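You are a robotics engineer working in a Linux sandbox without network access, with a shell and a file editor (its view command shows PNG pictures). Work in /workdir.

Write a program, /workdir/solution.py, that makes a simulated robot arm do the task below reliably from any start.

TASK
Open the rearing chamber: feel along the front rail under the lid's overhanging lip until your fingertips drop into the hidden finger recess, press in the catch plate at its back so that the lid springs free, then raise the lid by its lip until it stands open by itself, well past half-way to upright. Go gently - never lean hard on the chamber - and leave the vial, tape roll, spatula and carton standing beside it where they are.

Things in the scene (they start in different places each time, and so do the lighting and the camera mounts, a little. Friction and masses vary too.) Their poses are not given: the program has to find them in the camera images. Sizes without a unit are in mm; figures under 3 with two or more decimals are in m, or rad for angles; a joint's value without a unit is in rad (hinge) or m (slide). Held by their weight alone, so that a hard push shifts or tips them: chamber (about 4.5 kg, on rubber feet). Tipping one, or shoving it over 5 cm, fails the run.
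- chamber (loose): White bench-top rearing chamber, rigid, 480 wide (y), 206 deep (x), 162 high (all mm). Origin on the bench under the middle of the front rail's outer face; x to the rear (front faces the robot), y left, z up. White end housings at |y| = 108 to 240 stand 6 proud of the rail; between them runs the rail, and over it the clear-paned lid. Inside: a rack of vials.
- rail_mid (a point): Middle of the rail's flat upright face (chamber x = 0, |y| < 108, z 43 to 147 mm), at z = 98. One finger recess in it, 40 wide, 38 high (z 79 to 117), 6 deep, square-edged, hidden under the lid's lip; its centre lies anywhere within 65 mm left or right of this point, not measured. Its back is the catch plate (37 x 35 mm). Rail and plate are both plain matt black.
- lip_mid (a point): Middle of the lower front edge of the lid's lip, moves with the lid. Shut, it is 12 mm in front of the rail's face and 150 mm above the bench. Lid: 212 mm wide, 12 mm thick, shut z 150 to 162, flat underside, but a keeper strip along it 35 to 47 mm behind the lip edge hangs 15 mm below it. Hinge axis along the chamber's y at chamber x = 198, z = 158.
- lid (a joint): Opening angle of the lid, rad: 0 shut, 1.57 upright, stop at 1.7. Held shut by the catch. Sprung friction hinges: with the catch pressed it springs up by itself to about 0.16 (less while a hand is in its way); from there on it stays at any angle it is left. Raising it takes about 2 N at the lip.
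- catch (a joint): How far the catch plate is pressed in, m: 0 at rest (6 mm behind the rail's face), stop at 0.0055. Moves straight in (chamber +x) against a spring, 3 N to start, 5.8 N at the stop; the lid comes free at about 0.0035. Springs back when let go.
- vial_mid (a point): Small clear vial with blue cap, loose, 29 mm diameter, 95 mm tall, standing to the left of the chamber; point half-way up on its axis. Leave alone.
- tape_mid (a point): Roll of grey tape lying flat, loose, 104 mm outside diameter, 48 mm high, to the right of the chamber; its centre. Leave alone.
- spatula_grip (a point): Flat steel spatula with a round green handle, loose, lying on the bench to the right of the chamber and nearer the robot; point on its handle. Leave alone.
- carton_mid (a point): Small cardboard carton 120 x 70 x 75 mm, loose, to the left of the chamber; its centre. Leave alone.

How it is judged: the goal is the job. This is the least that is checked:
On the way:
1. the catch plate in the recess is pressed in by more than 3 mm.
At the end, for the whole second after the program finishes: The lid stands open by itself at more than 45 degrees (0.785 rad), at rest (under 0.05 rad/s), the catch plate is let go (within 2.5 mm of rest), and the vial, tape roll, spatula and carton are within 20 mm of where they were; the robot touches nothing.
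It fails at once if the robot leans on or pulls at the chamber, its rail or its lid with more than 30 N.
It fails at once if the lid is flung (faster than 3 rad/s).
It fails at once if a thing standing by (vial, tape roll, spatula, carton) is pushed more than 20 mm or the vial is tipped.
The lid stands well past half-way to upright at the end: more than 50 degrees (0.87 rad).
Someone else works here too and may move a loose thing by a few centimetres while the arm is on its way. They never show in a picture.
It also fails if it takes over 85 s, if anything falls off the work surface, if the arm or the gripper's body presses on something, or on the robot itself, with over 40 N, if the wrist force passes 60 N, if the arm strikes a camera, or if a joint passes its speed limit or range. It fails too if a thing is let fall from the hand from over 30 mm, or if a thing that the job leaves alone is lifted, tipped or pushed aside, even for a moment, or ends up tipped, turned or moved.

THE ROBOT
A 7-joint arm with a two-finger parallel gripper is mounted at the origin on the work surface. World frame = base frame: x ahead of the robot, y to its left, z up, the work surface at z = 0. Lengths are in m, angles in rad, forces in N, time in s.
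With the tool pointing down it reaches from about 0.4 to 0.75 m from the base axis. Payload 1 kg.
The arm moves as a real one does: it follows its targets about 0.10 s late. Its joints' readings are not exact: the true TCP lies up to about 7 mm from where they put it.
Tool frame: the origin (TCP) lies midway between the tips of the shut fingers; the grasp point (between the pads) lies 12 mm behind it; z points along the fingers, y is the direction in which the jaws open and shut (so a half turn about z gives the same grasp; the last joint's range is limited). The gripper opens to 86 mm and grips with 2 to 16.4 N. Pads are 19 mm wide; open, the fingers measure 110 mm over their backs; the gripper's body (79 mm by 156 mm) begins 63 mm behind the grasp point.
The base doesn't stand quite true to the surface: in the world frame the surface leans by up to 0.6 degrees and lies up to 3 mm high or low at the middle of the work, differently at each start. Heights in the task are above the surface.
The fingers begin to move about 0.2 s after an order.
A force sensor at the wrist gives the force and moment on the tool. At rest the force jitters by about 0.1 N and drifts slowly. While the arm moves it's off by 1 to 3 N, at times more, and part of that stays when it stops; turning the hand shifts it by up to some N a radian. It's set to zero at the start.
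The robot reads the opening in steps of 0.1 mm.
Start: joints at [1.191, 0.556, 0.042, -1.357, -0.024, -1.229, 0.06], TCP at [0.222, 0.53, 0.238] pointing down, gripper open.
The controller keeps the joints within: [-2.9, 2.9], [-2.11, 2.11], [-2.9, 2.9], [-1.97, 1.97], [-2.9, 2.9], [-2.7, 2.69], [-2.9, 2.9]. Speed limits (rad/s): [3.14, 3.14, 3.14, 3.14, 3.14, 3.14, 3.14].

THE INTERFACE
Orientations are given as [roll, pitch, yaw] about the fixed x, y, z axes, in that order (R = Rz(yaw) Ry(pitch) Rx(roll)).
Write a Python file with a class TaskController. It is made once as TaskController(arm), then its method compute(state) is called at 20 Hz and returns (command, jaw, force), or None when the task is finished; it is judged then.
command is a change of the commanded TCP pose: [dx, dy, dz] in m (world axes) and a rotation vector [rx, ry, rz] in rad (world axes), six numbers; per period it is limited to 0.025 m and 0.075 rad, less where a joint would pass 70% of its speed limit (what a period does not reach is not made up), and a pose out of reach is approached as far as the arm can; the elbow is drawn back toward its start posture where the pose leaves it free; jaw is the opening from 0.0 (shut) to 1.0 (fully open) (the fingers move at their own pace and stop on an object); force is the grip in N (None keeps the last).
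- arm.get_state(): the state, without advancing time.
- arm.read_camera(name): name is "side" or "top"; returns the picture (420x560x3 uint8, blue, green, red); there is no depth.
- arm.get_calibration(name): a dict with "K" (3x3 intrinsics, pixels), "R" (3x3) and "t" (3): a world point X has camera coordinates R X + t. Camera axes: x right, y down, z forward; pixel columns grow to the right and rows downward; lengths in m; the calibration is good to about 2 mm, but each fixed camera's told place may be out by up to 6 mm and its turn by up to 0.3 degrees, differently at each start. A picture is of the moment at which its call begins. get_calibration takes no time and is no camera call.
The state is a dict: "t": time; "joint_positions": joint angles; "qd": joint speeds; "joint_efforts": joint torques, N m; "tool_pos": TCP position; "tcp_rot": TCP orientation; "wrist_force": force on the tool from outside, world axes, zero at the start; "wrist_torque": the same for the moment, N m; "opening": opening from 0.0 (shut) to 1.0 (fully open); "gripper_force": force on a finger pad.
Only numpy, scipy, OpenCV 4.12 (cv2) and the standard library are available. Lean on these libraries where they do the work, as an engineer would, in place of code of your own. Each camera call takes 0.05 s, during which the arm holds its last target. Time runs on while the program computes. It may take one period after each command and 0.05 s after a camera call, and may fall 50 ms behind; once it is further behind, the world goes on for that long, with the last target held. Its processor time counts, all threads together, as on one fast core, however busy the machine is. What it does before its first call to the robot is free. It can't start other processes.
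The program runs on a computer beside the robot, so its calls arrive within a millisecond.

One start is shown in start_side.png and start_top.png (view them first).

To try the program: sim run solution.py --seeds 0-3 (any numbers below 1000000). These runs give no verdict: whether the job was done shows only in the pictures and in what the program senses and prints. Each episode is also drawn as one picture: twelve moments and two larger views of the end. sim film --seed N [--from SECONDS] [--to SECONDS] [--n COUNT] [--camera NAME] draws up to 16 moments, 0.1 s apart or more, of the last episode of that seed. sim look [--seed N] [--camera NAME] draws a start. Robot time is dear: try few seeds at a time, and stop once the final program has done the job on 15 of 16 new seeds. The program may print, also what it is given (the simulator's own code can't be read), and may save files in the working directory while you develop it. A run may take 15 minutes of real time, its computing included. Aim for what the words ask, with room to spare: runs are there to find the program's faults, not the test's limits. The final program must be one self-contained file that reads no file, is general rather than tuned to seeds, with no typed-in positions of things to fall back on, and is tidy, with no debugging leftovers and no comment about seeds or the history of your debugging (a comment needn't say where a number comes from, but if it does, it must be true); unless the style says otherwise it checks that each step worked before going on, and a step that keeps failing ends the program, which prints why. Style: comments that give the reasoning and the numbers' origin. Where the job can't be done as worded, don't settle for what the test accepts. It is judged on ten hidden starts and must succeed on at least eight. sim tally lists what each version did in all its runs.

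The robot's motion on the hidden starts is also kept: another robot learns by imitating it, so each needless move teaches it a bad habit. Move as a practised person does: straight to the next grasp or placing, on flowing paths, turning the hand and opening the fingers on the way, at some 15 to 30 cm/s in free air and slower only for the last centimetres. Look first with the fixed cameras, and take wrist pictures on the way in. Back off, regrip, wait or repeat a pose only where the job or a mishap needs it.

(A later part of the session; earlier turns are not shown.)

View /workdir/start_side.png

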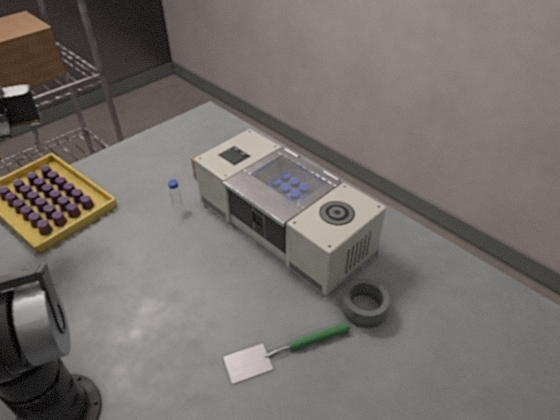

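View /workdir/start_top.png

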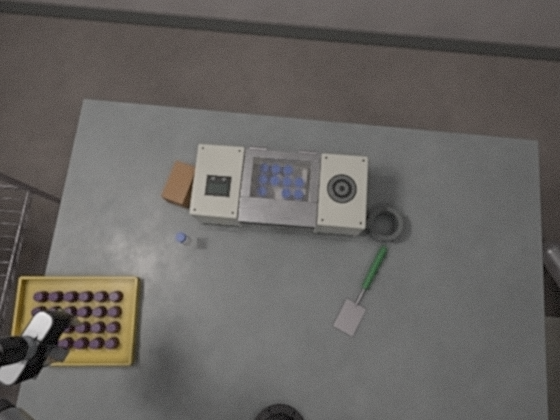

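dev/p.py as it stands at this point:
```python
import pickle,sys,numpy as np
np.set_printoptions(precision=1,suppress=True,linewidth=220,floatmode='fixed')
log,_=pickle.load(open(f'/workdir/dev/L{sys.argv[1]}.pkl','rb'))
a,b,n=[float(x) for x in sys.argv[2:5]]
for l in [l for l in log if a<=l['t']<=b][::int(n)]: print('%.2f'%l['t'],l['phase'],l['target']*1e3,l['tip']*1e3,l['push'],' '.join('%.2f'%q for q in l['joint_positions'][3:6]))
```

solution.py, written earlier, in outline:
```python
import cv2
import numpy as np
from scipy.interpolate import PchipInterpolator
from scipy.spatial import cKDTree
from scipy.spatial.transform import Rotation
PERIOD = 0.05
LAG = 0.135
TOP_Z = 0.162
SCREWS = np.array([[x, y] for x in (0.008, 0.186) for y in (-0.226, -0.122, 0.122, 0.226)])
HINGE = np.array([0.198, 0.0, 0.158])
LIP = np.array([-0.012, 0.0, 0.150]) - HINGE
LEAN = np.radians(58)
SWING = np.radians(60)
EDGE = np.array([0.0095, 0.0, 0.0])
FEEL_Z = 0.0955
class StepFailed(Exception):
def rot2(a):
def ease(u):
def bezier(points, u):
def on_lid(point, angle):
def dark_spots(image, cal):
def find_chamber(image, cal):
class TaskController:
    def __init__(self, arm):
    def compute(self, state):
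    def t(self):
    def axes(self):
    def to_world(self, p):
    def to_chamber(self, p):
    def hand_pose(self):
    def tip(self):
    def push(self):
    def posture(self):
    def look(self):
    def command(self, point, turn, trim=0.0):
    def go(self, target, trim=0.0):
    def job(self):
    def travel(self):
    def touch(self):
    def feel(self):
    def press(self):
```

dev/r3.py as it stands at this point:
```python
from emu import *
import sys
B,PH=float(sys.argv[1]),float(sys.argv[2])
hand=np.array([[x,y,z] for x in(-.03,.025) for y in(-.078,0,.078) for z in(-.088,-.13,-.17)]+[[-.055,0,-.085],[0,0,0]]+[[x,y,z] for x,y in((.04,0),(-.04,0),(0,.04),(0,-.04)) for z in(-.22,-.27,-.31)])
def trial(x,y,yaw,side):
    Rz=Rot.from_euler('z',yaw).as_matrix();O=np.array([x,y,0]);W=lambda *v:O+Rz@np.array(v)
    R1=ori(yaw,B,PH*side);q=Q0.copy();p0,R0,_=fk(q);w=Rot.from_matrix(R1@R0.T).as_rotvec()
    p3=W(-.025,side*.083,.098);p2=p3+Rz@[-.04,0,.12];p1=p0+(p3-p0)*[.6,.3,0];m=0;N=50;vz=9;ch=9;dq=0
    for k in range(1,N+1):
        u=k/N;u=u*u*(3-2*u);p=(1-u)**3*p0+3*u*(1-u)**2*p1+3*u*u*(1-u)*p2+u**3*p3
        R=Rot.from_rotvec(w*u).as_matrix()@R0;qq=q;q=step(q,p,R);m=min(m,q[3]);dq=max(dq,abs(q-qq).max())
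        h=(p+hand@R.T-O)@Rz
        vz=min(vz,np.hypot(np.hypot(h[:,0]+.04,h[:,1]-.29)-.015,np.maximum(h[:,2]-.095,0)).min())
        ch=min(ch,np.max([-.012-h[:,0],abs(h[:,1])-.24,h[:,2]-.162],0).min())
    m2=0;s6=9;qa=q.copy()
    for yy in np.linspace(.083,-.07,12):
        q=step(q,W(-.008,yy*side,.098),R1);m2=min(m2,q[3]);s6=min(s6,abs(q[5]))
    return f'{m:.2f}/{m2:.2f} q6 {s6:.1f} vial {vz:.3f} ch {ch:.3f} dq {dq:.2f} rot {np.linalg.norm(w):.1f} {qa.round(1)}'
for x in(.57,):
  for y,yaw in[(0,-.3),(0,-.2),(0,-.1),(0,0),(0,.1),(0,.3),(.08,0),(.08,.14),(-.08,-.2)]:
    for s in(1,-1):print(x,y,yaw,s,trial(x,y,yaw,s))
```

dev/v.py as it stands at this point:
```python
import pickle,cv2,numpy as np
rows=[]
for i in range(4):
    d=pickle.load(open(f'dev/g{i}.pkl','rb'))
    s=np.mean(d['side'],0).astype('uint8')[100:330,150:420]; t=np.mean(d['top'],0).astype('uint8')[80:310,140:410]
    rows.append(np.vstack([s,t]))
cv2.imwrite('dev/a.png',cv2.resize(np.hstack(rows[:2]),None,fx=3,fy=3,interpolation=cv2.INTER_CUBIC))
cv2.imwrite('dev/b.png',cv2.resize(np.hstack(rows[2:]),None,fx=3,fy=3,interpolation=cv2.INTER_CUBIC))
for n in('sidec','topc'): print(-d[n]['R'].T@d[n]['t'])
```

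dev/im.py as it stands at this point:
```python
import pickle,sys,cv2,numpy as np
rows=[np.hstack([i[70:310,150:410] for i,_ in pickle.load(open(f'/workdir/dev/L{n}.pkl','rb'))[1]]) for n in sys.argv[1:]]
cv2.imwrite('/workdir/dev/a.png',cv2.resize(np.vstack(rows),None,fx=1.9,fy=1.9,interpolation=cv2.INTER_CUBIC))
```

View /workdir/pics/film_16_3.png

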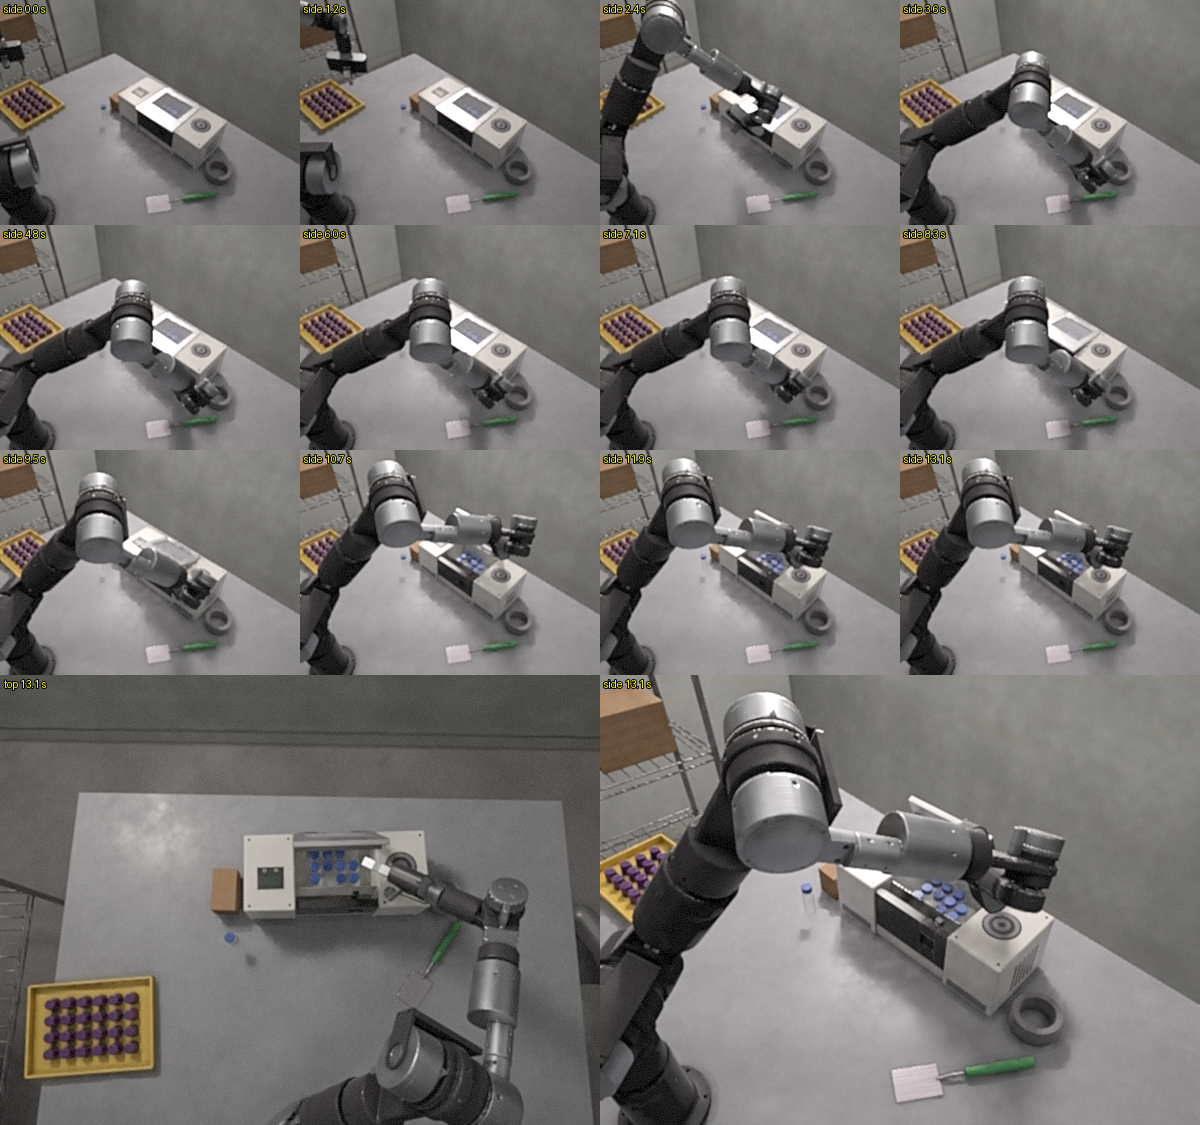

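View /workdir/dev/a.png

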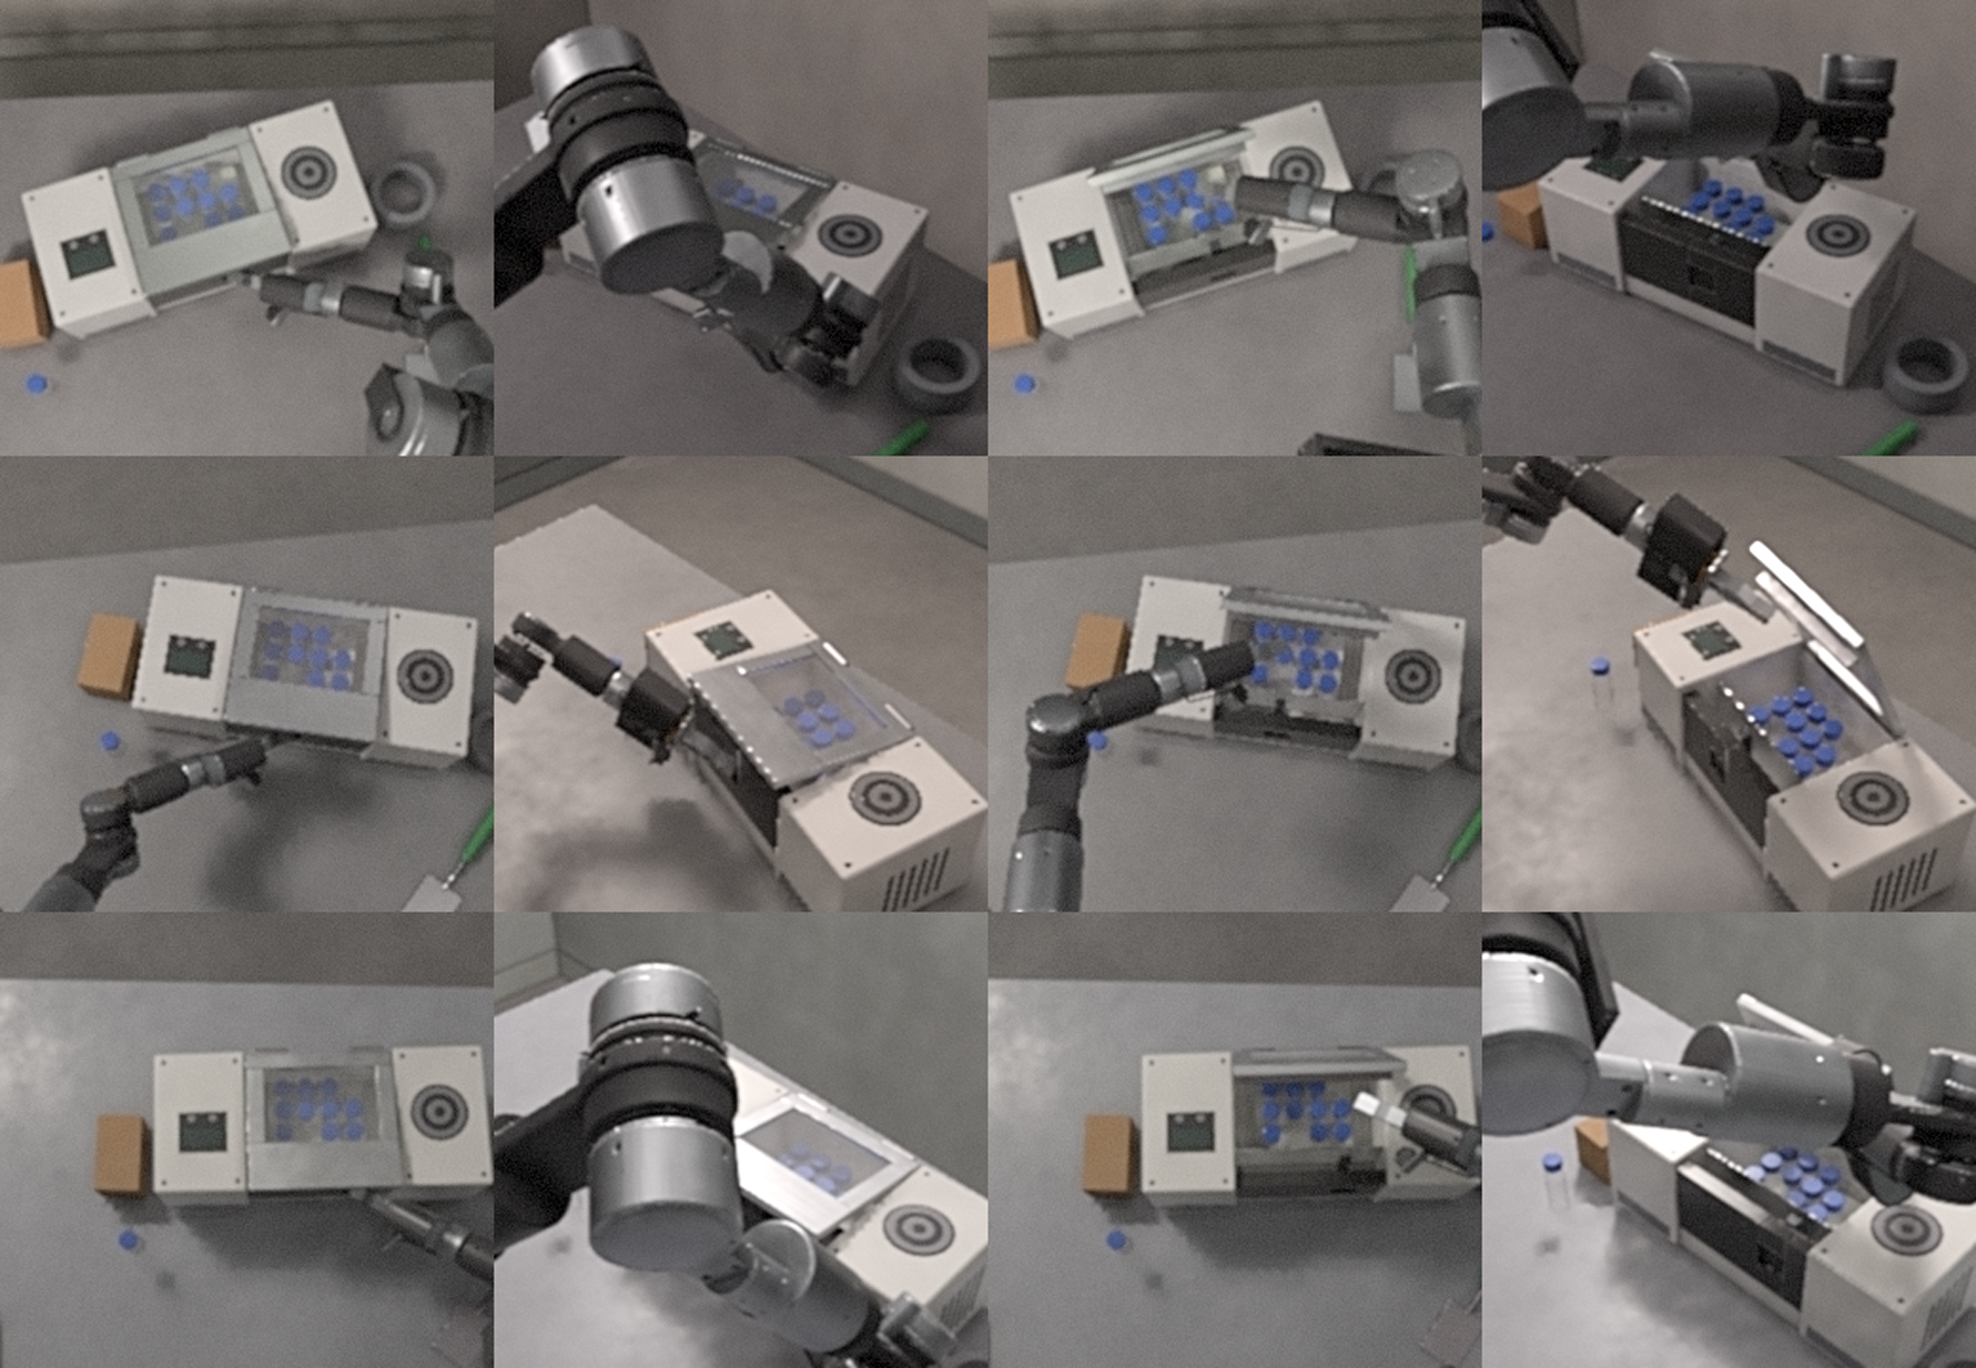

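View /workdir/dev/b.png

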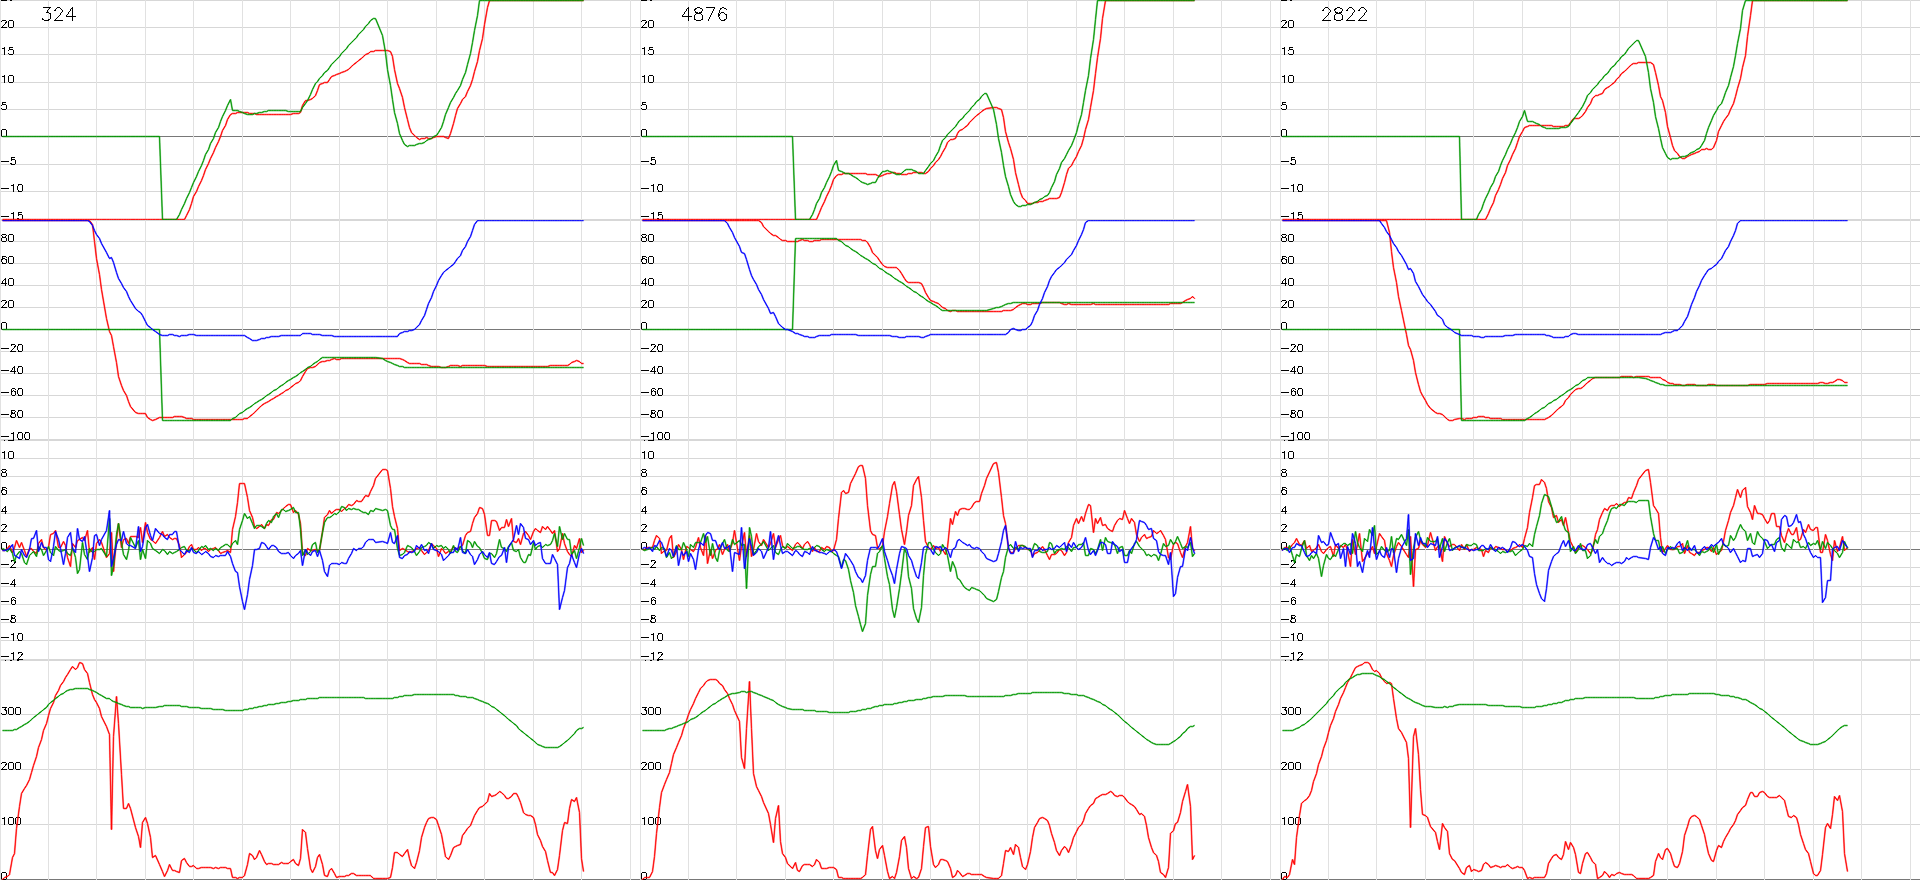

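```bash
cd /workdir/dev; sed -e 's/side\*.083/-side*.088/; s/np.linspace(.083,-.07,12)/np.linspace(-.088,.07,12)/; s/\[-.04,0,.12\]/[-.025,0,.10]/; s/for x in(.57,)/for x in(.57,.54)/' r3.py > r4.py; python3 r4.py 58 60 | cut -c1-90; python3 r4.py 60 68 | cut -c1-90 | head -18
```

```text
0.57 0 -0.3 1 -1.97/-1.79 q6 0.5 vial 0.195 ch 0.013 dq 0.05 rot 1.6 [ 1.   1.4 -0.9 -1.8 
0.57 0 -0.3 -1 -2.12/-2.07 q6 1.1 vial 0.157 ch 0.013 dq 0.08 rot 2.0 [-0.3  0.9 -0.1 -2.1
0.57 0 -0.2 1 -2.01/-1.85 q6 0.3 vial 0.195 ch 0.013 dq 0.06 rot 1.5 [ 1.   1.5 -1.  -1.9 
0.57 0 -0.2 -1 -2.08/-2.03 q6 1.1 vial 0.147 ch 0.013 dq 0.08 rot 2.0 [-0.3  0.9 -0.1 -2.1
0.57 0 -0.1 1 -2.05/-1.90 q6 0.1 vial 0.191 ch 0.013 dq 0.07 rot 1.4 [ 1.   1.5 -1.1 -1.9 
0.57 0 -0.1 -1 -2.03/-1.98 q6 1.1 vial 0.137 ch 0.013 dq 0.08 rot 1.9 [-0.4  0.9 -0.  -2. 
0.57 0 0 1 -2.09/-1.94 q6 0.0 vial 0.168 ch 0.013 dq 0.08 rot 1.4 [ 1.   1.6 -1.1 -2.  -0.
0.57 0 0 -1 -1.97/-1.93 q6 1.1 vial 0.127 ch 0.013 dq 0.07 rot 1.8 [-0.4  0.9 -0.  -2.   1
0.57 0 0.1 1 -2.11/-1.97 q6 0.0 vial 0.149 ch 0.013 dq 0.09 rot 1.3 [ 1.   1.6 -1.1 -2.  -
0.57 0 0.1 -1 -1.92/-1.87 q6 1.1 vial 0.118 ch 0.013 dq 0.07 rot 1.7 [-0.4  0.9 -0.  -1.9 
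0.57 0 0.3 1 -2.15/-2.04 q6 0.1 vial 0.126 ch 0.013 dq 0.11 rot 1.2 [ 0.9  1.6 -1.1 -2.1  
0.57 0 0.3 -1 -1.82/-1.75 q6 1.2 vial 0.108 ch 0.013 dq 0.07 rot 1.6 [-0.4  0.9  0.  -1.8 
0.57 0.08 0 1 -2.00/-1.87 q6 0.2 vial 0.185 ch 0.013 dq 0.06 rot 1.4 [ 1.1  1.5 -1.  -1.9 
0.57 0.08 0 -1 -2.05/-2.00 q6 1.0 vial 0.139 ch 0.013 dq 0.07 rot 1.8 [-0.3  0.8  0.  -2. 
0.57 0.08 0.14 1 -2.05/-1.92 q6 0.0 vial 0.157 ch 0.013 dq 0.08 rot 1.3 [ 1.1  1.6 -1.1 -2
0.57 0.08 0.14 -1 -1.97/-1.92 q6 1.0 vial 0.126 ch 0.013 dq 0.07 rot 1.7 [-0.3  0.9  0.  -
0.57 -0.08 -0.2 1 -2.08/-1.90 q6 0.1 vial 0.195 ch 0.013 dq 0.08 rot 1.5 [ 0.9  1.6 -1.1 -
0.57 -0.08 -0.2 -1 -1.98/-1.94 q6 1.1 vial 0.137 ch 0.013 dq 0.08 rot 2.0 [-0.5  0.9 -0.1 
0.54 0 -0.3 1 -2.04/-1.88 q6 0.4 vial 0.195 ch 0.013 dq 0.05 rot 1.6 [ 1.   1.4 -0.9 -1.9 
0.54 0 -0.3 -1 -2.20/-2.15 q6 1.1 vial 0.154 ch 0.013 dq 0.09 rot 2.0 [-0.3  0.9 -0.1 -2.2
0.54 0 -0.2 1 -2.09/-1.93 q6 0.2 vial 0.195 ch 0.013 dq 0.06 rot 1.5 [ 1.   1.5 -1.  -2.  
0.54 0 -0.2 -1 -2.15/-2.10 q6 1.1 vial 0.144 ch 0.013 dq 0.09 rot 2.0 [-0.3  0.9 -0.1 -2.2
0.54 0 -0.1 1 -2.13/-1.98 q6 0.1 vial 0.183 ch 0.013 dq 0.08 rot 1.4 [ 1.1  1.6 -1.1 -2.  
0.54 0 -0.1 -1 -2.10/-2.06 q6 1.1 vial 0.134 ch 0.013 dq 0.08 rot 1.9 [-0.4  0.9 -0.1 -2.1
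0.54 0 0 1 -2.16/-2.02 q6 0.0 vial 0.162 ch 0.013 dq 0.09 rot 1.4 [ 1.1  1.6 -1.1 -2.1 -0.
0.54 0 0 -1 -2.05/-2.00 q6 1.1 vial 0.124 ch 0.013 dq 0.08 rot 1.8 [-0.4  0.9 -0.1 -2.   1
0.54 0 0.1 1 -2.19/-2.06 q6 0.0 vial 0.144 ch 0.013 dq 0.10 rot 1.3 [ 1.   1.7 -1.1 -2.1 -
0.54 0 0.1 -1 -1.99/-1.95 q6 1.2 vial 0.116 ch 0.013 dq 0.08 rot 1.7 [-0.4  0.9 -0.  -2.  
0.54 0 0.3 1 -2.23/-2.12 q6 0.1 vial 0.125 ch 0.013 dq 0.12 rot 1.2 [ 0.9  1.6 -1.1 -2.2  
0.54 0 0.3 -1 -1.88/-1.83 q6 1.2 vial 0.108 ch 0.013 dq 0.08 rot 1.6 [-0.4  0.9 -0.  -1.9 
0.54 0.08 0 1 -2.07/-1.95 q6 0.2 vial 0.177 ch 0.013 dq 0.07 rot 1.4 [ 1.2  1.5 -1.  -2.  
0.54 0.08 0 -1 -2.12/-2.07 q6 1.1 vial 0.136 ch 0.013 dq 0.08 rot 1.8 [-0.2  0.8 -0.  -2.1
0.54 0.08 0.14 1 -2.13/-2.00 q6 0.0 vial 0.151 ch 0.013 dq 0.08 rot 1.3 [ 1.2  1.6 -1.1 -2
0.54 0.08 0.14 -1 -2.05/-2.00 q6 1.1 vial 0.124 ch 0.013 dq 0.07 rot 1.7 [-0.3  0.8 -0.  -
0.54 -0.08 -0.2 1 -2.16/-1.98 q6 0.0 vial 0.194 ch 0.013 dq 0.09 rot 1.5 [ 0.9  1.6 -1.1 -
0.54 -0.08 -0.2 -1 -2.05/-2.01 q6 1.2 vial 0.135 ch 0.013 dq 0.09 rot 2.0 [-0.5  0.9 -0.1 
0.57 0 -0.3 1 -1.93/-1.72 q6 0.6 vial 0.177 ch 0.013 dq 0.05 rot 1.6 [ 0.9  1.4 -0.8 -1.8 
0.57 0 -0.3 -1 -2.09/-2.04 q6 1.2 vial 0.157 ch 0.013 dq 0.08 rot 2.1 [-0.4  0.9 -0.  -2.1
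0.57 0 -0.2 1 -1.98/-1.79 q6 0.5 vial 0.177 ch 0.013 dq 0.06 rot 1.6 [ 1.   1.5 -0.9 -1.8 
0.57 0 -0.2 -1 -2.04/-1.99 q6 1.2 vial 0.147 ch 0.013 dq 0.08 rot 2.0 [-0.4  0.9 -0.  -2. 
0.57 0 -0.1 1 -2.03/-1.85 q6 0.3 vial 0.177 ch 0.013 dq 0.07 rot 1.5 [ 1.   1.6 -1.  -1.9 
0.57 0 -0.1 -1 -1.98/-1.93 q6 1.2 vial 0.137 ch 0.013 dq 0.08 rot 2.0 [-0.4  0.9  0.  -2. 
0.57 0 0 1 -2.07/-1.89 q6 0.1 vial 0.168 ch 0.013 dq 0.09 rot 1.5 [ 1.   1.7 -1.1 -1.9 -0.
0.57 0 0 -1 -1.92/-1.87 q6 1.2 vial 0.127 ch 0.013 dq 0.07 rot 1.9 [-0.5  0.9  0.  -1.9  1
0.57 0 0.1 1 -2.10/-1.93 q6 0.0 vial 0.149 ch 0.013 dq 0.10 rot 1.4 [ 1.   1.8 -1.2 -2.  -
0.57 0 0.1 -1 -1.85/-1.81 q6 1.2 vial 0.118 ch 0.013 dq 0.07 rot 1.8 [-0.5  0.9  0.  -1.9 
0.57 0 0.3 1 -2.15/-1.99 q6 0.0 vial 0.126 ch 0.013 dq 0.13 rot 1.3 [ 1.   1.8 -1.2 -2.   
0.57 0 0.3 -1 -1.79/-1.68 q6 1.3 vial 0.108 ch 0.013 dq 0.07 rot 1.7 [-0.5  1.   0.  -1.7 
0.57 0.08 0 1 -1.97/-1.81 q6 0.4 vial 0.177 ch 0.013 dq 0.06 rot 1.5 [ 1.1  1.5 -1.  -1.9 
0.57 0.08 0 -1 -2.00/-1.95 q6 1.1 vial 0.139 ch 0.013 dq 0.07 rot 1.9 [-0.3  0.9  0.  -2. 
0.57 0.08 0.14 1 -2.03/-1.88 q6 0.1 vial 0.157 ch 0.013 dq 0.08 rot 1.4 [ 1.2  1.7 -1.1 -1
0.57 0.08 0.14 -1 -1.91/-1.87 q6 1.2 vial 0.126 ch 0.013 dq 0.07 rot 1.8 [-0.3  0.9  0.1 -
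0.57 -0.08 -0.2 1 -2.07/-1.85 q6 0.2 vial 0.177 ch 0.013 dq 0.08 rot 1.6 [ 0.9  1.6 -1.1 -
0.57 -0.08 -0.2 -1 -1.93/-1.88 q6 1.2 vial 0.137 ch 0.013 dq 0.08 rot 2.0 [-0.5  0.9 -0.
```

```bash
cd /workdir; python3 dev/p.py 4876 3.9 6.3 1; python3 dev/p.py 324 4.6 6.7 1
```

```text
3.90 touch [-7.2 83.0 95.5] [-9.9 82.2 94.9] [ 0.2 -0.1 -0.2] -1.52 -0.65 -0.86
3.95 touch [-6.2 83.0 95.5] [-8.9 82.3 95.0] [-0.2 -0.2 -0.2] -1.52 -0.66 -0.86
4.00 touch [-5.2 83.0 95.5] [-7.9 82.3 95.1] [-0.1 -0.4 -0.0] -1.52 -0.66 -0.86
4.05 touch [-4.2 83.0 95.5] [-7.0 82.2 95.1] [ 1.1 -0.6 -0.2] -1.52 -0.66 -0.86
4.10 feel [-6.2 81.5 95.5] [-6.9 82.2 95.0] [ 3.4 -0.8 -0.8] -1.52 -0.66 -0.87
4.15 feel [-6.3 80.0 95.5] [-6.8 82.2 95.0] [ 6.2 -2.0 -2.1] -1.52 -0.67 -0.87
4.20 feel [-6.5 78.5 95.5] [-6.7 82.2 95.0] [ 6.5 -1.1 -1.4] -1.52 -0.67 -0.87
4.25 feel [-6.6 77.0 95.5] [-6.8 82.2 95.1] [ 6.2 -1.2 -0.5] -1.52 -0.67 -0.87
4.30 feel [-6.8 75.5 95.5] [-6.7 82.2 95.1] [ 6.3 -2.2 -0.8] -1.52 -0.68 -0.87
4.35 feel [-7.0 74.0 95.5] [-6.7 82.1 95.1] [ 7.2 -3.4 -1.3] -1.53 -0.68 -0.86
4.40 feel [-7.2 72.5 95.5] [-6.7 82.1 95.0] [ 7.9 -4.7 -1.8] -1.53 -0.68 -0.86
4.45 feel [-7.4 71.0 95.5] [-6.7 82.0 95.0] [ 8.3 -6.1 -2.4] -1.53 -0.69 -0.86
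4.50 feel [-7.8 69.5 95.5] [-6.7 81.9 95.0] [ 9.1 -7.4 -3.1] -1.54 -0.69 -0.85
4.55 feel [-8.1 68.0 95.5] [-6.7 81.8 94.9] [ 9.2 -8.2 -3.1] -1.54 -0.70 -0.85
4.60 feel [-8.4 66.5 95.5] [-6.7 81.7 94.9] [ 9.2 -9.0 -3.6] -1.54 -0.70 -0.84
4.65 feel [-8.6 65.0 95.5] [-6.7 81.4 94.7] [ 7.8 -8.1 -2.9] -1.55 -0.71 -0.84
4.70 feel [-8.7 63.5 95.5] [-6.8 79.3 94.4] [ 4.8 -5.1 -1.2] -1.55 -0.71 -0.84
4.75 feel [-8.5 62.0 95.5] [-6.9 74.8 94.4] [ 2.0 -2.7  0.2] -1.56 -0.71 -0.83
4.80 feel [-8.4 60.5 95.5] [-6.9 70.0 94.9] [ 1.7 -1.9  0.2] -1.57 -0.72 -0.83
4.85 feel [-8.2 59.0 95.5] [-6.9 67.3 94.8] [ 1.5 -1.8  0.2] -1.57 -0.72 -0.83
4.90 feel [-7.6 57.5 95.5] [-7.1 65.4 94.7] [ 0.2 -0.4  0.1] -1.58 -0.72 -0.82
4.95 feel [-7.0 56.0 95.5] [-7.2 62.7 94.7] [ 0.1 -0.2  0.5] -1.58 -0.73 -0.82
5.00 feel [-6.4 54.5 95.5] [-7.1 59.7 94.7] [0.4 0.5 1.2] -1.59 -0.73 -0.82
5.05 feel [-6.2 53.0 95.5] [-6.9 57.6 94.3] [ 1.9 -1.0 -0.2] -1.59 -0.74 -0.81
5.10 feel [-6.2 51.5 95.5] [-6.7 57.0 94.1] [ 3.6 -3.0 -1.2] -1.59 -0.74 -0.81
5.15 feel [-6.3 50.0 95.5] [-6.7 56.9 94.1] [ 5.0 -3.9 -1.9] -1.59 -0.74 -0.81
5.20 feel [-6.5 48.5 95.5] [-6.6 56.8 94.0] [ 7.0 -6.5 -2.9] -1.60 -0.75 -0.81
5.25 feel [-6.7 47.0 95.5] [-6.6 56.8 94.0] [ 7.5 -7.4 -3.7] -1.60 -0.75 -0.80
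5.30 feel [-6.8 45.5 95.5] [-6.6 56.3 93.7] [ 6.3 -6.4 -2.2] -1.60 -0.75 -0.80
5.35 feel [-6.8 44.0 95.5] [-6.7 54.3 93.1] [ 3.8 -4.3 -0.5] -1.61 -0.76 -0.79
5.40 feel [-6.7 42.5 95.5] [-6.8 50.7 92.7] [ 2.2 -2.6  0.3] -1.61 -0.76 -0.79
5.45 feel [-6.1 41.0 95.5] [-6.9 46.8 93.1] [0.6 0.1 0.2] -1.62 -0.76 -0.79
5.50 feel [-6.0 39.5 95.5] [-6.8 44.0 93.4] [ 1.9 -0.5  0.1] -1.62 -0.77 -0.78
5.55 feel [-5.9 38.0 95.5] [-6.7 43.0 93.4] [ 3.7 -2.9 -0.7] -1.63 -0.77 -0.78
5.60 feel [-6.0 36.5 95.5] [-6.6 43.0 93.4] [ 4.8 -4.3 -1.2] -1.63 -0.77 -0.78
5.65 feel [-6.2 35.0 95.5] [-6.5 42.8 93.3] [ 7.0 -6.4 -2.0] -1.63 -0.78 -0.77
5.70 feel [-6.4 33.5 95.5] [-6.4 42.8 93.3] [ 7.7 -7.5 -2.9] -1.64 -0.78 -0.77
5.75 feel [-6.6 32.0 95.5] [-6.4 42.7 93.2] [ 8.0 -8.0 -3.2] -1.64 -0.78 -0.77
5.80 feel [-6.7 30.5 95.5] [-6.5 41.8 92.9] [ 5.7 -6.4 -1.4] -1.64 -0.79 -0.76
5.85 feel [-6.7 29.0 95.5] [-6.6 38.8 92.7] [ 3.2 -2.8  0.2] -1.65 -0.79 -0.76
5.90 feel [-6.1 27.5 95.5] [-6.6 34.1 93.3] [ 0.9 -0.6  0.3] -1.65 -0.80 -0.76
5.95 feel [-5.5 26.0 95.5] [-6.3 29.6 94.9] [0.2 0.7 0.2] -1.66 -0.80 -0.75
6.00 feel [-4.8 24.5 95.5] [-5.9 26.8 95.8] [ 0.0  0.7 -0.0] -1.66 -0.80 -0.75
6.05 feel [-4.2 23.0 95.5] [-5.2 25.7 95.7] [ 0.4  0.0 -0.6] -1.66 -0.81 -0.75
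6.10 feel [-3.6 21.5 95.5] [-4.7 24.9 95.2] [ 0.2 -0.3  0.3] -1.66 -0.81 -0.74
6.15 press [-2.6 20.0 95.5] [-4.2 23.7 95.0] [ 0.2 -0.6  0.2] -1.67 -0.81 -0.74
6.20 press [-1.6 18.5 95.5] [-3.6 22.0 95.1] [-0.3 -0.4  0.3] -1.67 -0.82 -0.74
6.25 press [-0.6 17.8 95.5] [-2.9 20.4 95.3] [-0.0  0.6 -0.1] -1.67 -0.82 -0.74
6.30 press [-0.1 17.8 95.5] [-2.0 18.9 95.3] [-0.6  0.0  0.2] -1.67 -0.82 -0.73
4.60 touch [  3.8 -83.0  95.5] [  1.1 -82.0  94.8] [-0.3  0.3 -0.7] -1.54 1.02 -1.12
4.65 touch [  4.8 -83.0  95.5] [  2.1 -82.0  94.8] [-0.2  0.6 -0.7] -1.54 1.02 -1.11
4.70 touch [  5.8 -83.0  95.5] [  3.1 -82.0  94.8] [-0.1  0.6 -0.2] -1.54 1.02 -1.11
4.75 touch [  6.8 -83.0  95.5] [  4.1 -82.0  94.8] [-0.3  0.2 -0.8] -1.54 1.01 -1.11
4.80 feel [  4.9 -81.5  95.5] [  4.2 -81.9  94.7] [ 2.2  0.6 -1.5] -1.54 1.01 -1.11
4.85 feel [  4.9 -80.0  95.5] [  4.3 -82.0  94.7] [ 3.7  1.0 -2.4] -1.54 1.01 -1.11
4.90 feel [  4.8 -78.5  95.5] [  4.4 -82.0  94.6] [ 5.1  0.5 -2.5] -1.54 1.01 -1.11
4.95 feel [  4.6 -77.0  95.5] [  4.5 -81.9  94.6] [ 7.3  2.2 -4.0] -1.54 1.00 -1.11
5.00 feel [  4.4 -75.5  95.5] [  4.5 -81.8  94.5] [ 7.2  3.1 -5.7] -1.54 1.01 -1.10
5.05 feel [  4.2 -74.0  95.5] [  4.5 -81.7  94.2] [ 7.2  3.9 -6.6] -1.54 1.01 -1.10
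5.10 feel [  4.1 -72.5  95.5] [  4.4 -80.9  93.1] [ 5.7  3.4 -5.0] -1.55 1.01 -1.09
5.15 feel [  4.1 -71.0  95.5] [  4.3 -79.4  91.4] [ 4.3  3.6 -3.3] -1.55 1.01 -1.09
5.20 feel [  4.1 -69.5  95.5] [  4.3 -77.5  90.2] [ 3.5  2.9 -1.8] -1.56 1.01 -1.08
5.25 feel [  4.2 -68.0  95.5] [  4.2 -75.8  89.7] [2.5 2.3 0.0] -1.56 1.01 -1.08
5.30 feel [  4.3 -66.5  95.5] [  4.1 -73.9  89.9] [2.4 2.6 0.0] -1.57 1.01 -1.07
5.35 feel [  4.4 -65.0  95.5] [  4.1 -71.4  90.7] [2.6 2.7 0.1] -1.57 1.01 -1.07
5.40 feel [  4.5 -63.5  95.5] [  4.1 -69.4  91.5] [2.7 2.5 0.7] -1.58 1.01 -1.07
5.45 feel [  4.6 -62.0  95.5] [  4.1 -68.0  92.1] [2.3 2.3 0.7] -1.58 1.01 -1.06
5.50 feel [  4.7 -60.5  95.5] [  4.1 -66.7  92.7] [2.8 2.9 0.3] -1.59 1.01 -1.06
5.55 feel [  4.7 -59.0  95.5] [  4.1 -65.4  93.1] [2.7 3.2 0.0] -1.59 1.02 -1.06
5.60 feel [  4.8 -57.5  95.5] [  4.1 -64.0  93.4] [3.3 2.9 0.4] -1.59 1.02 -1.05
5.65 feel [  4.8 -56.0  95.5] [  4.2 -62.8  93.7] [3.3 3.6 0.5] -1.60 1.02 -1.05
5.70 feel [  4.8 -54.5  95.5] [  4.2 -61.5  93.9] [4.1 3.9 0.2] -1.60 1.02 -1.05
5.75 feel [  4.8 -53.0  95.5] [  4.2 -60.1  94.0] [ 3.9  3.5 -0.2] -1.61 1.02 -1.04
5.80 feel [  4.8 -51.5  95.5] [  4.2 -58.7  94.1] [ 4.3  4.4 -0.4] -1.61 1.02 -1.04
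5.85 feel [  4.8 -50.0  95.5] [  4.2 -57.2  94.1] [ 4.5  4.4 -0.5] -1.61 1.02 -1.04
5.90 feel [  4.7 -48.5  95.5] [  4.1 -55.8  94.1] [ 4.7  4.2 -0.5] -1.62 1.03 -1.03
5.95 feel [  4.7 -47.0  95.5] [  4.1 -54.4  94.1] [ 4.9  4.2 -0.3] -1.62 1.03 -1.03
6.00 feel [  4.6 -45.5  95.5] [  4.2 -52.8  94.1] [ 4.9  4.4 -0.7] -1.62 1.03 -1.03
6.05 feel [  4.6 -44.0  95.5] [  4.3 -51.0  94.2] [ 4.1  4.6 -1.0] -1.63 1.03 -1.02
6.10 feel [  4.6 -42.5  95.5] [  4.3 -49.6  94.2] [ 4.2  4.1 -0.7] -1.63 1.03 -1.02
6.15 feel [  4.6 -41.0  95.5] [  4.3 -48.3  94.2] [ 3.9  4.1 -0.4] -1.63 1.03 -1.02
6.20 feel [  4.7 -39.5  95.5] [  4.5 -46.5  94.4] [ 2.8  2.2 -0.1] -1.64 1.04 -1.01
6.25 feel [  5.4 -38.0  95.5] [  5.8 -42.6  96.1] [-0.5 -0.7 -1.7] -1.64 1.04 -1.01
6.30 feel [  6.1 -36.5  95.5] [  6.6 -38.4  96.7] [-0.7 -0.0 -0.0] -1.64 1.04 -1.01
6.35 feel [  6.7 -35.0  95.5] [  6.7 -35.6  96.7] [ 0.1 -0.6 -0.3] -1.65 1.05 -1.01
6.40 press [  7.7 -33.5  95.5] [  6.8 -35.1  95.9] [-0.1 -0.3 -0.6] -1.65 1.05 -1.00
6.45 press [  8.7 -32.0  95.5] [  7.1 -34.9  95.4] [-0.1  0.5 -0.2] -1.65 1.05 -1.00
6.50 press [  9.7 -30.5  95.5] [  7.6 -34.0  95.2] [ 0.0  0.8 -0.2] -1.65 1.05 -1.00
6.55 press [ 10.2 -29.0  95.5] [  8.5 -32.2  95.2] [-0.1 -0.3 -0.8] -1.65 1.05 -0.99
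6.60 press [ 10.7 -27.5  95.5] [  9.5 -30.3  95.2] [-0.1 -0.1 -0.1] -1.65 1.05 -0.99
6.65 press [ 11.2 -26.0  95.5] [  9.8 -29.1  94.9] [ 2.0  1.9 -1.2] -1.65 1.05 -0.99
6.70 press [ 11.7 -25.5  95.5] [  9.8 -28.8  94.7] [ 3.5  3.0 -2.4] -1.66 1.05 -0.98
```

```bash
cd /workdir; cat > dev/chk.py <<'E'
import sys;sys.path.insert(0,'/workdir')
from solution import *
import pickle
X=np.arange(-.03,.2,.001);Y=np.arange(-.085,.085,.002)
def plan(img,cal,ch):
    g=np.stack(np.meshgrid(X,Y,indexing='ij'),-1)@rot2(ch[2]).T+ch[:2]
    p=(g@cal['R'][:,:2].T+cal['R'][:,2]*TOP_Z+cal['t'])@cal['K'].T
    return cv2.remap(img,(p[...,:2]/p[...,2:]).astype('f4'),None,cv2.INTER_CUBIC).astype('f4')
def edge(v):
    pr=np.median(v.mean(2),1);d=pr[4:]-pr[:-4];k=np.argmax(d[:40]);return round(X[k+2]*1e3),round(float(d[k]))
def blue(v): return (v[...,0]>1.25*v[...,2]+5).sum(1)
out=[]
for i in range(10):
    d=pickle.load(open(f'dev/g{i}.pkl','rb'));ch=find_chamber(d['top'][0],d['topc']);v=plan(d['top'][0],d['topc'],ch);out.append(v)
    print(i,edge(v),blue(v)[80:190:5],np.median(v[35:60]))
for n in sys.argv[1:]:
    log,ims=pickle.load(open(f'dev/L{n}.pkl','rb'))
    for im in ims[::2]:
        v=plan(*im,log[-1]['chamber']);out.append(v);print(n,edge(v),blue(v)[80:190:5],np.median(v[35:60]))
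cv2.imwrite('dev/a.png',cv2.resize(np.hstack(out)[::-1].astype('u1'),None,fx=1.3,fy=2))
E
python3 dev/chk.py 4545 324 4876 2822
```

View /workdir/dev/a.png

```text
0 (-14, 56) [ 0  0  0  2 13 16  9  0  0 12 32 41 39 23  0  0 13 25 28 23  2  0] 152.0
1 (-13, 57) [ 0  0  0  7 25 28 22  3  0 14 38 46 42 30  5  3 17 28 33 27  9  0] 153.0
2 (-14, 48) [ 0  0  0 10 18 19 16  2  0  2 23 29 28 20  0  0  4 16 19 18  7  0] 130.0
3 (-14, 63) [ 0  0  0  0  4  8  0  0  0 15 40 44 41 26  0  0 22 31 34 27  2  0] 175.0
4 (-13, 61) [ 0  0  0  1 18 25 23 10  0  0 16 30 36 27  5  0  0  0  3  0  0  0] 135.0
5 (-13, 46) [ 0  0  0 14 27 28 19  3  0 13 33 42 39 22  3  2 13 26 30 26  8  0] 142.0
6 (-14, 50) [ 0  0  0  0  0  0  0  0  0  0 17 34 34 19  0  0  0 18 25 22  4  0] 159.0
7 (-14, 92) [ 0  0  0 24 32 34 27  8  2 13 37 47 48 33  4  0  0  0  0  0  0  0] 185.0
8 (-13, 60) [ 0  0  0  0  9 13 10  0  0  0 12 26 27 11  0  0  0 15 22 19  0  0] 177.0
9 (-13, 41) [ 0  0  0  0 15 15  8  0  0  0 15 25 22  5  0  0  0 11 15 12  0  0] 133.0
4545 (-6, 63) [ 0  0  0  0  0  0  0  0  0  0 24 38 37 21  0  1 20 33 36 29  8  0] 153.0
324 (-4, 46) [ 0  0  0  0  0  4  0  0  0 11 31 42 39 23  4  2 14 26 28 23  9  0] 163.0
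324 (-28, 29) [ 0  0 23 41 46 46 42 27 13 29 41 48 46 38 24 24 35 46 47 45 31  0] 67.0
4876 (-7, 53) [ 0  0  0  7 18 18 14  3  0  3 23 29 30 20  0  0  5 16 19 17  6  0] 139.0
4876 (-28, 12) [ 0  0 16 32 40 39 34 22  7 25 36 42 33 21 10  9 29 44 46 39 18  0] 62.0
2822 (-6, 54) [ 0  0  0  0 15 17 16  4  0  0 13 27 29 24  2  0  0  0  0  0  0  0] 138.0
2822 (-24, 8) [ 0  0  0 26 36 42 37 27 12 18 39 51 54 47 33 10 17 29 37 34  3  0] 58.0
```

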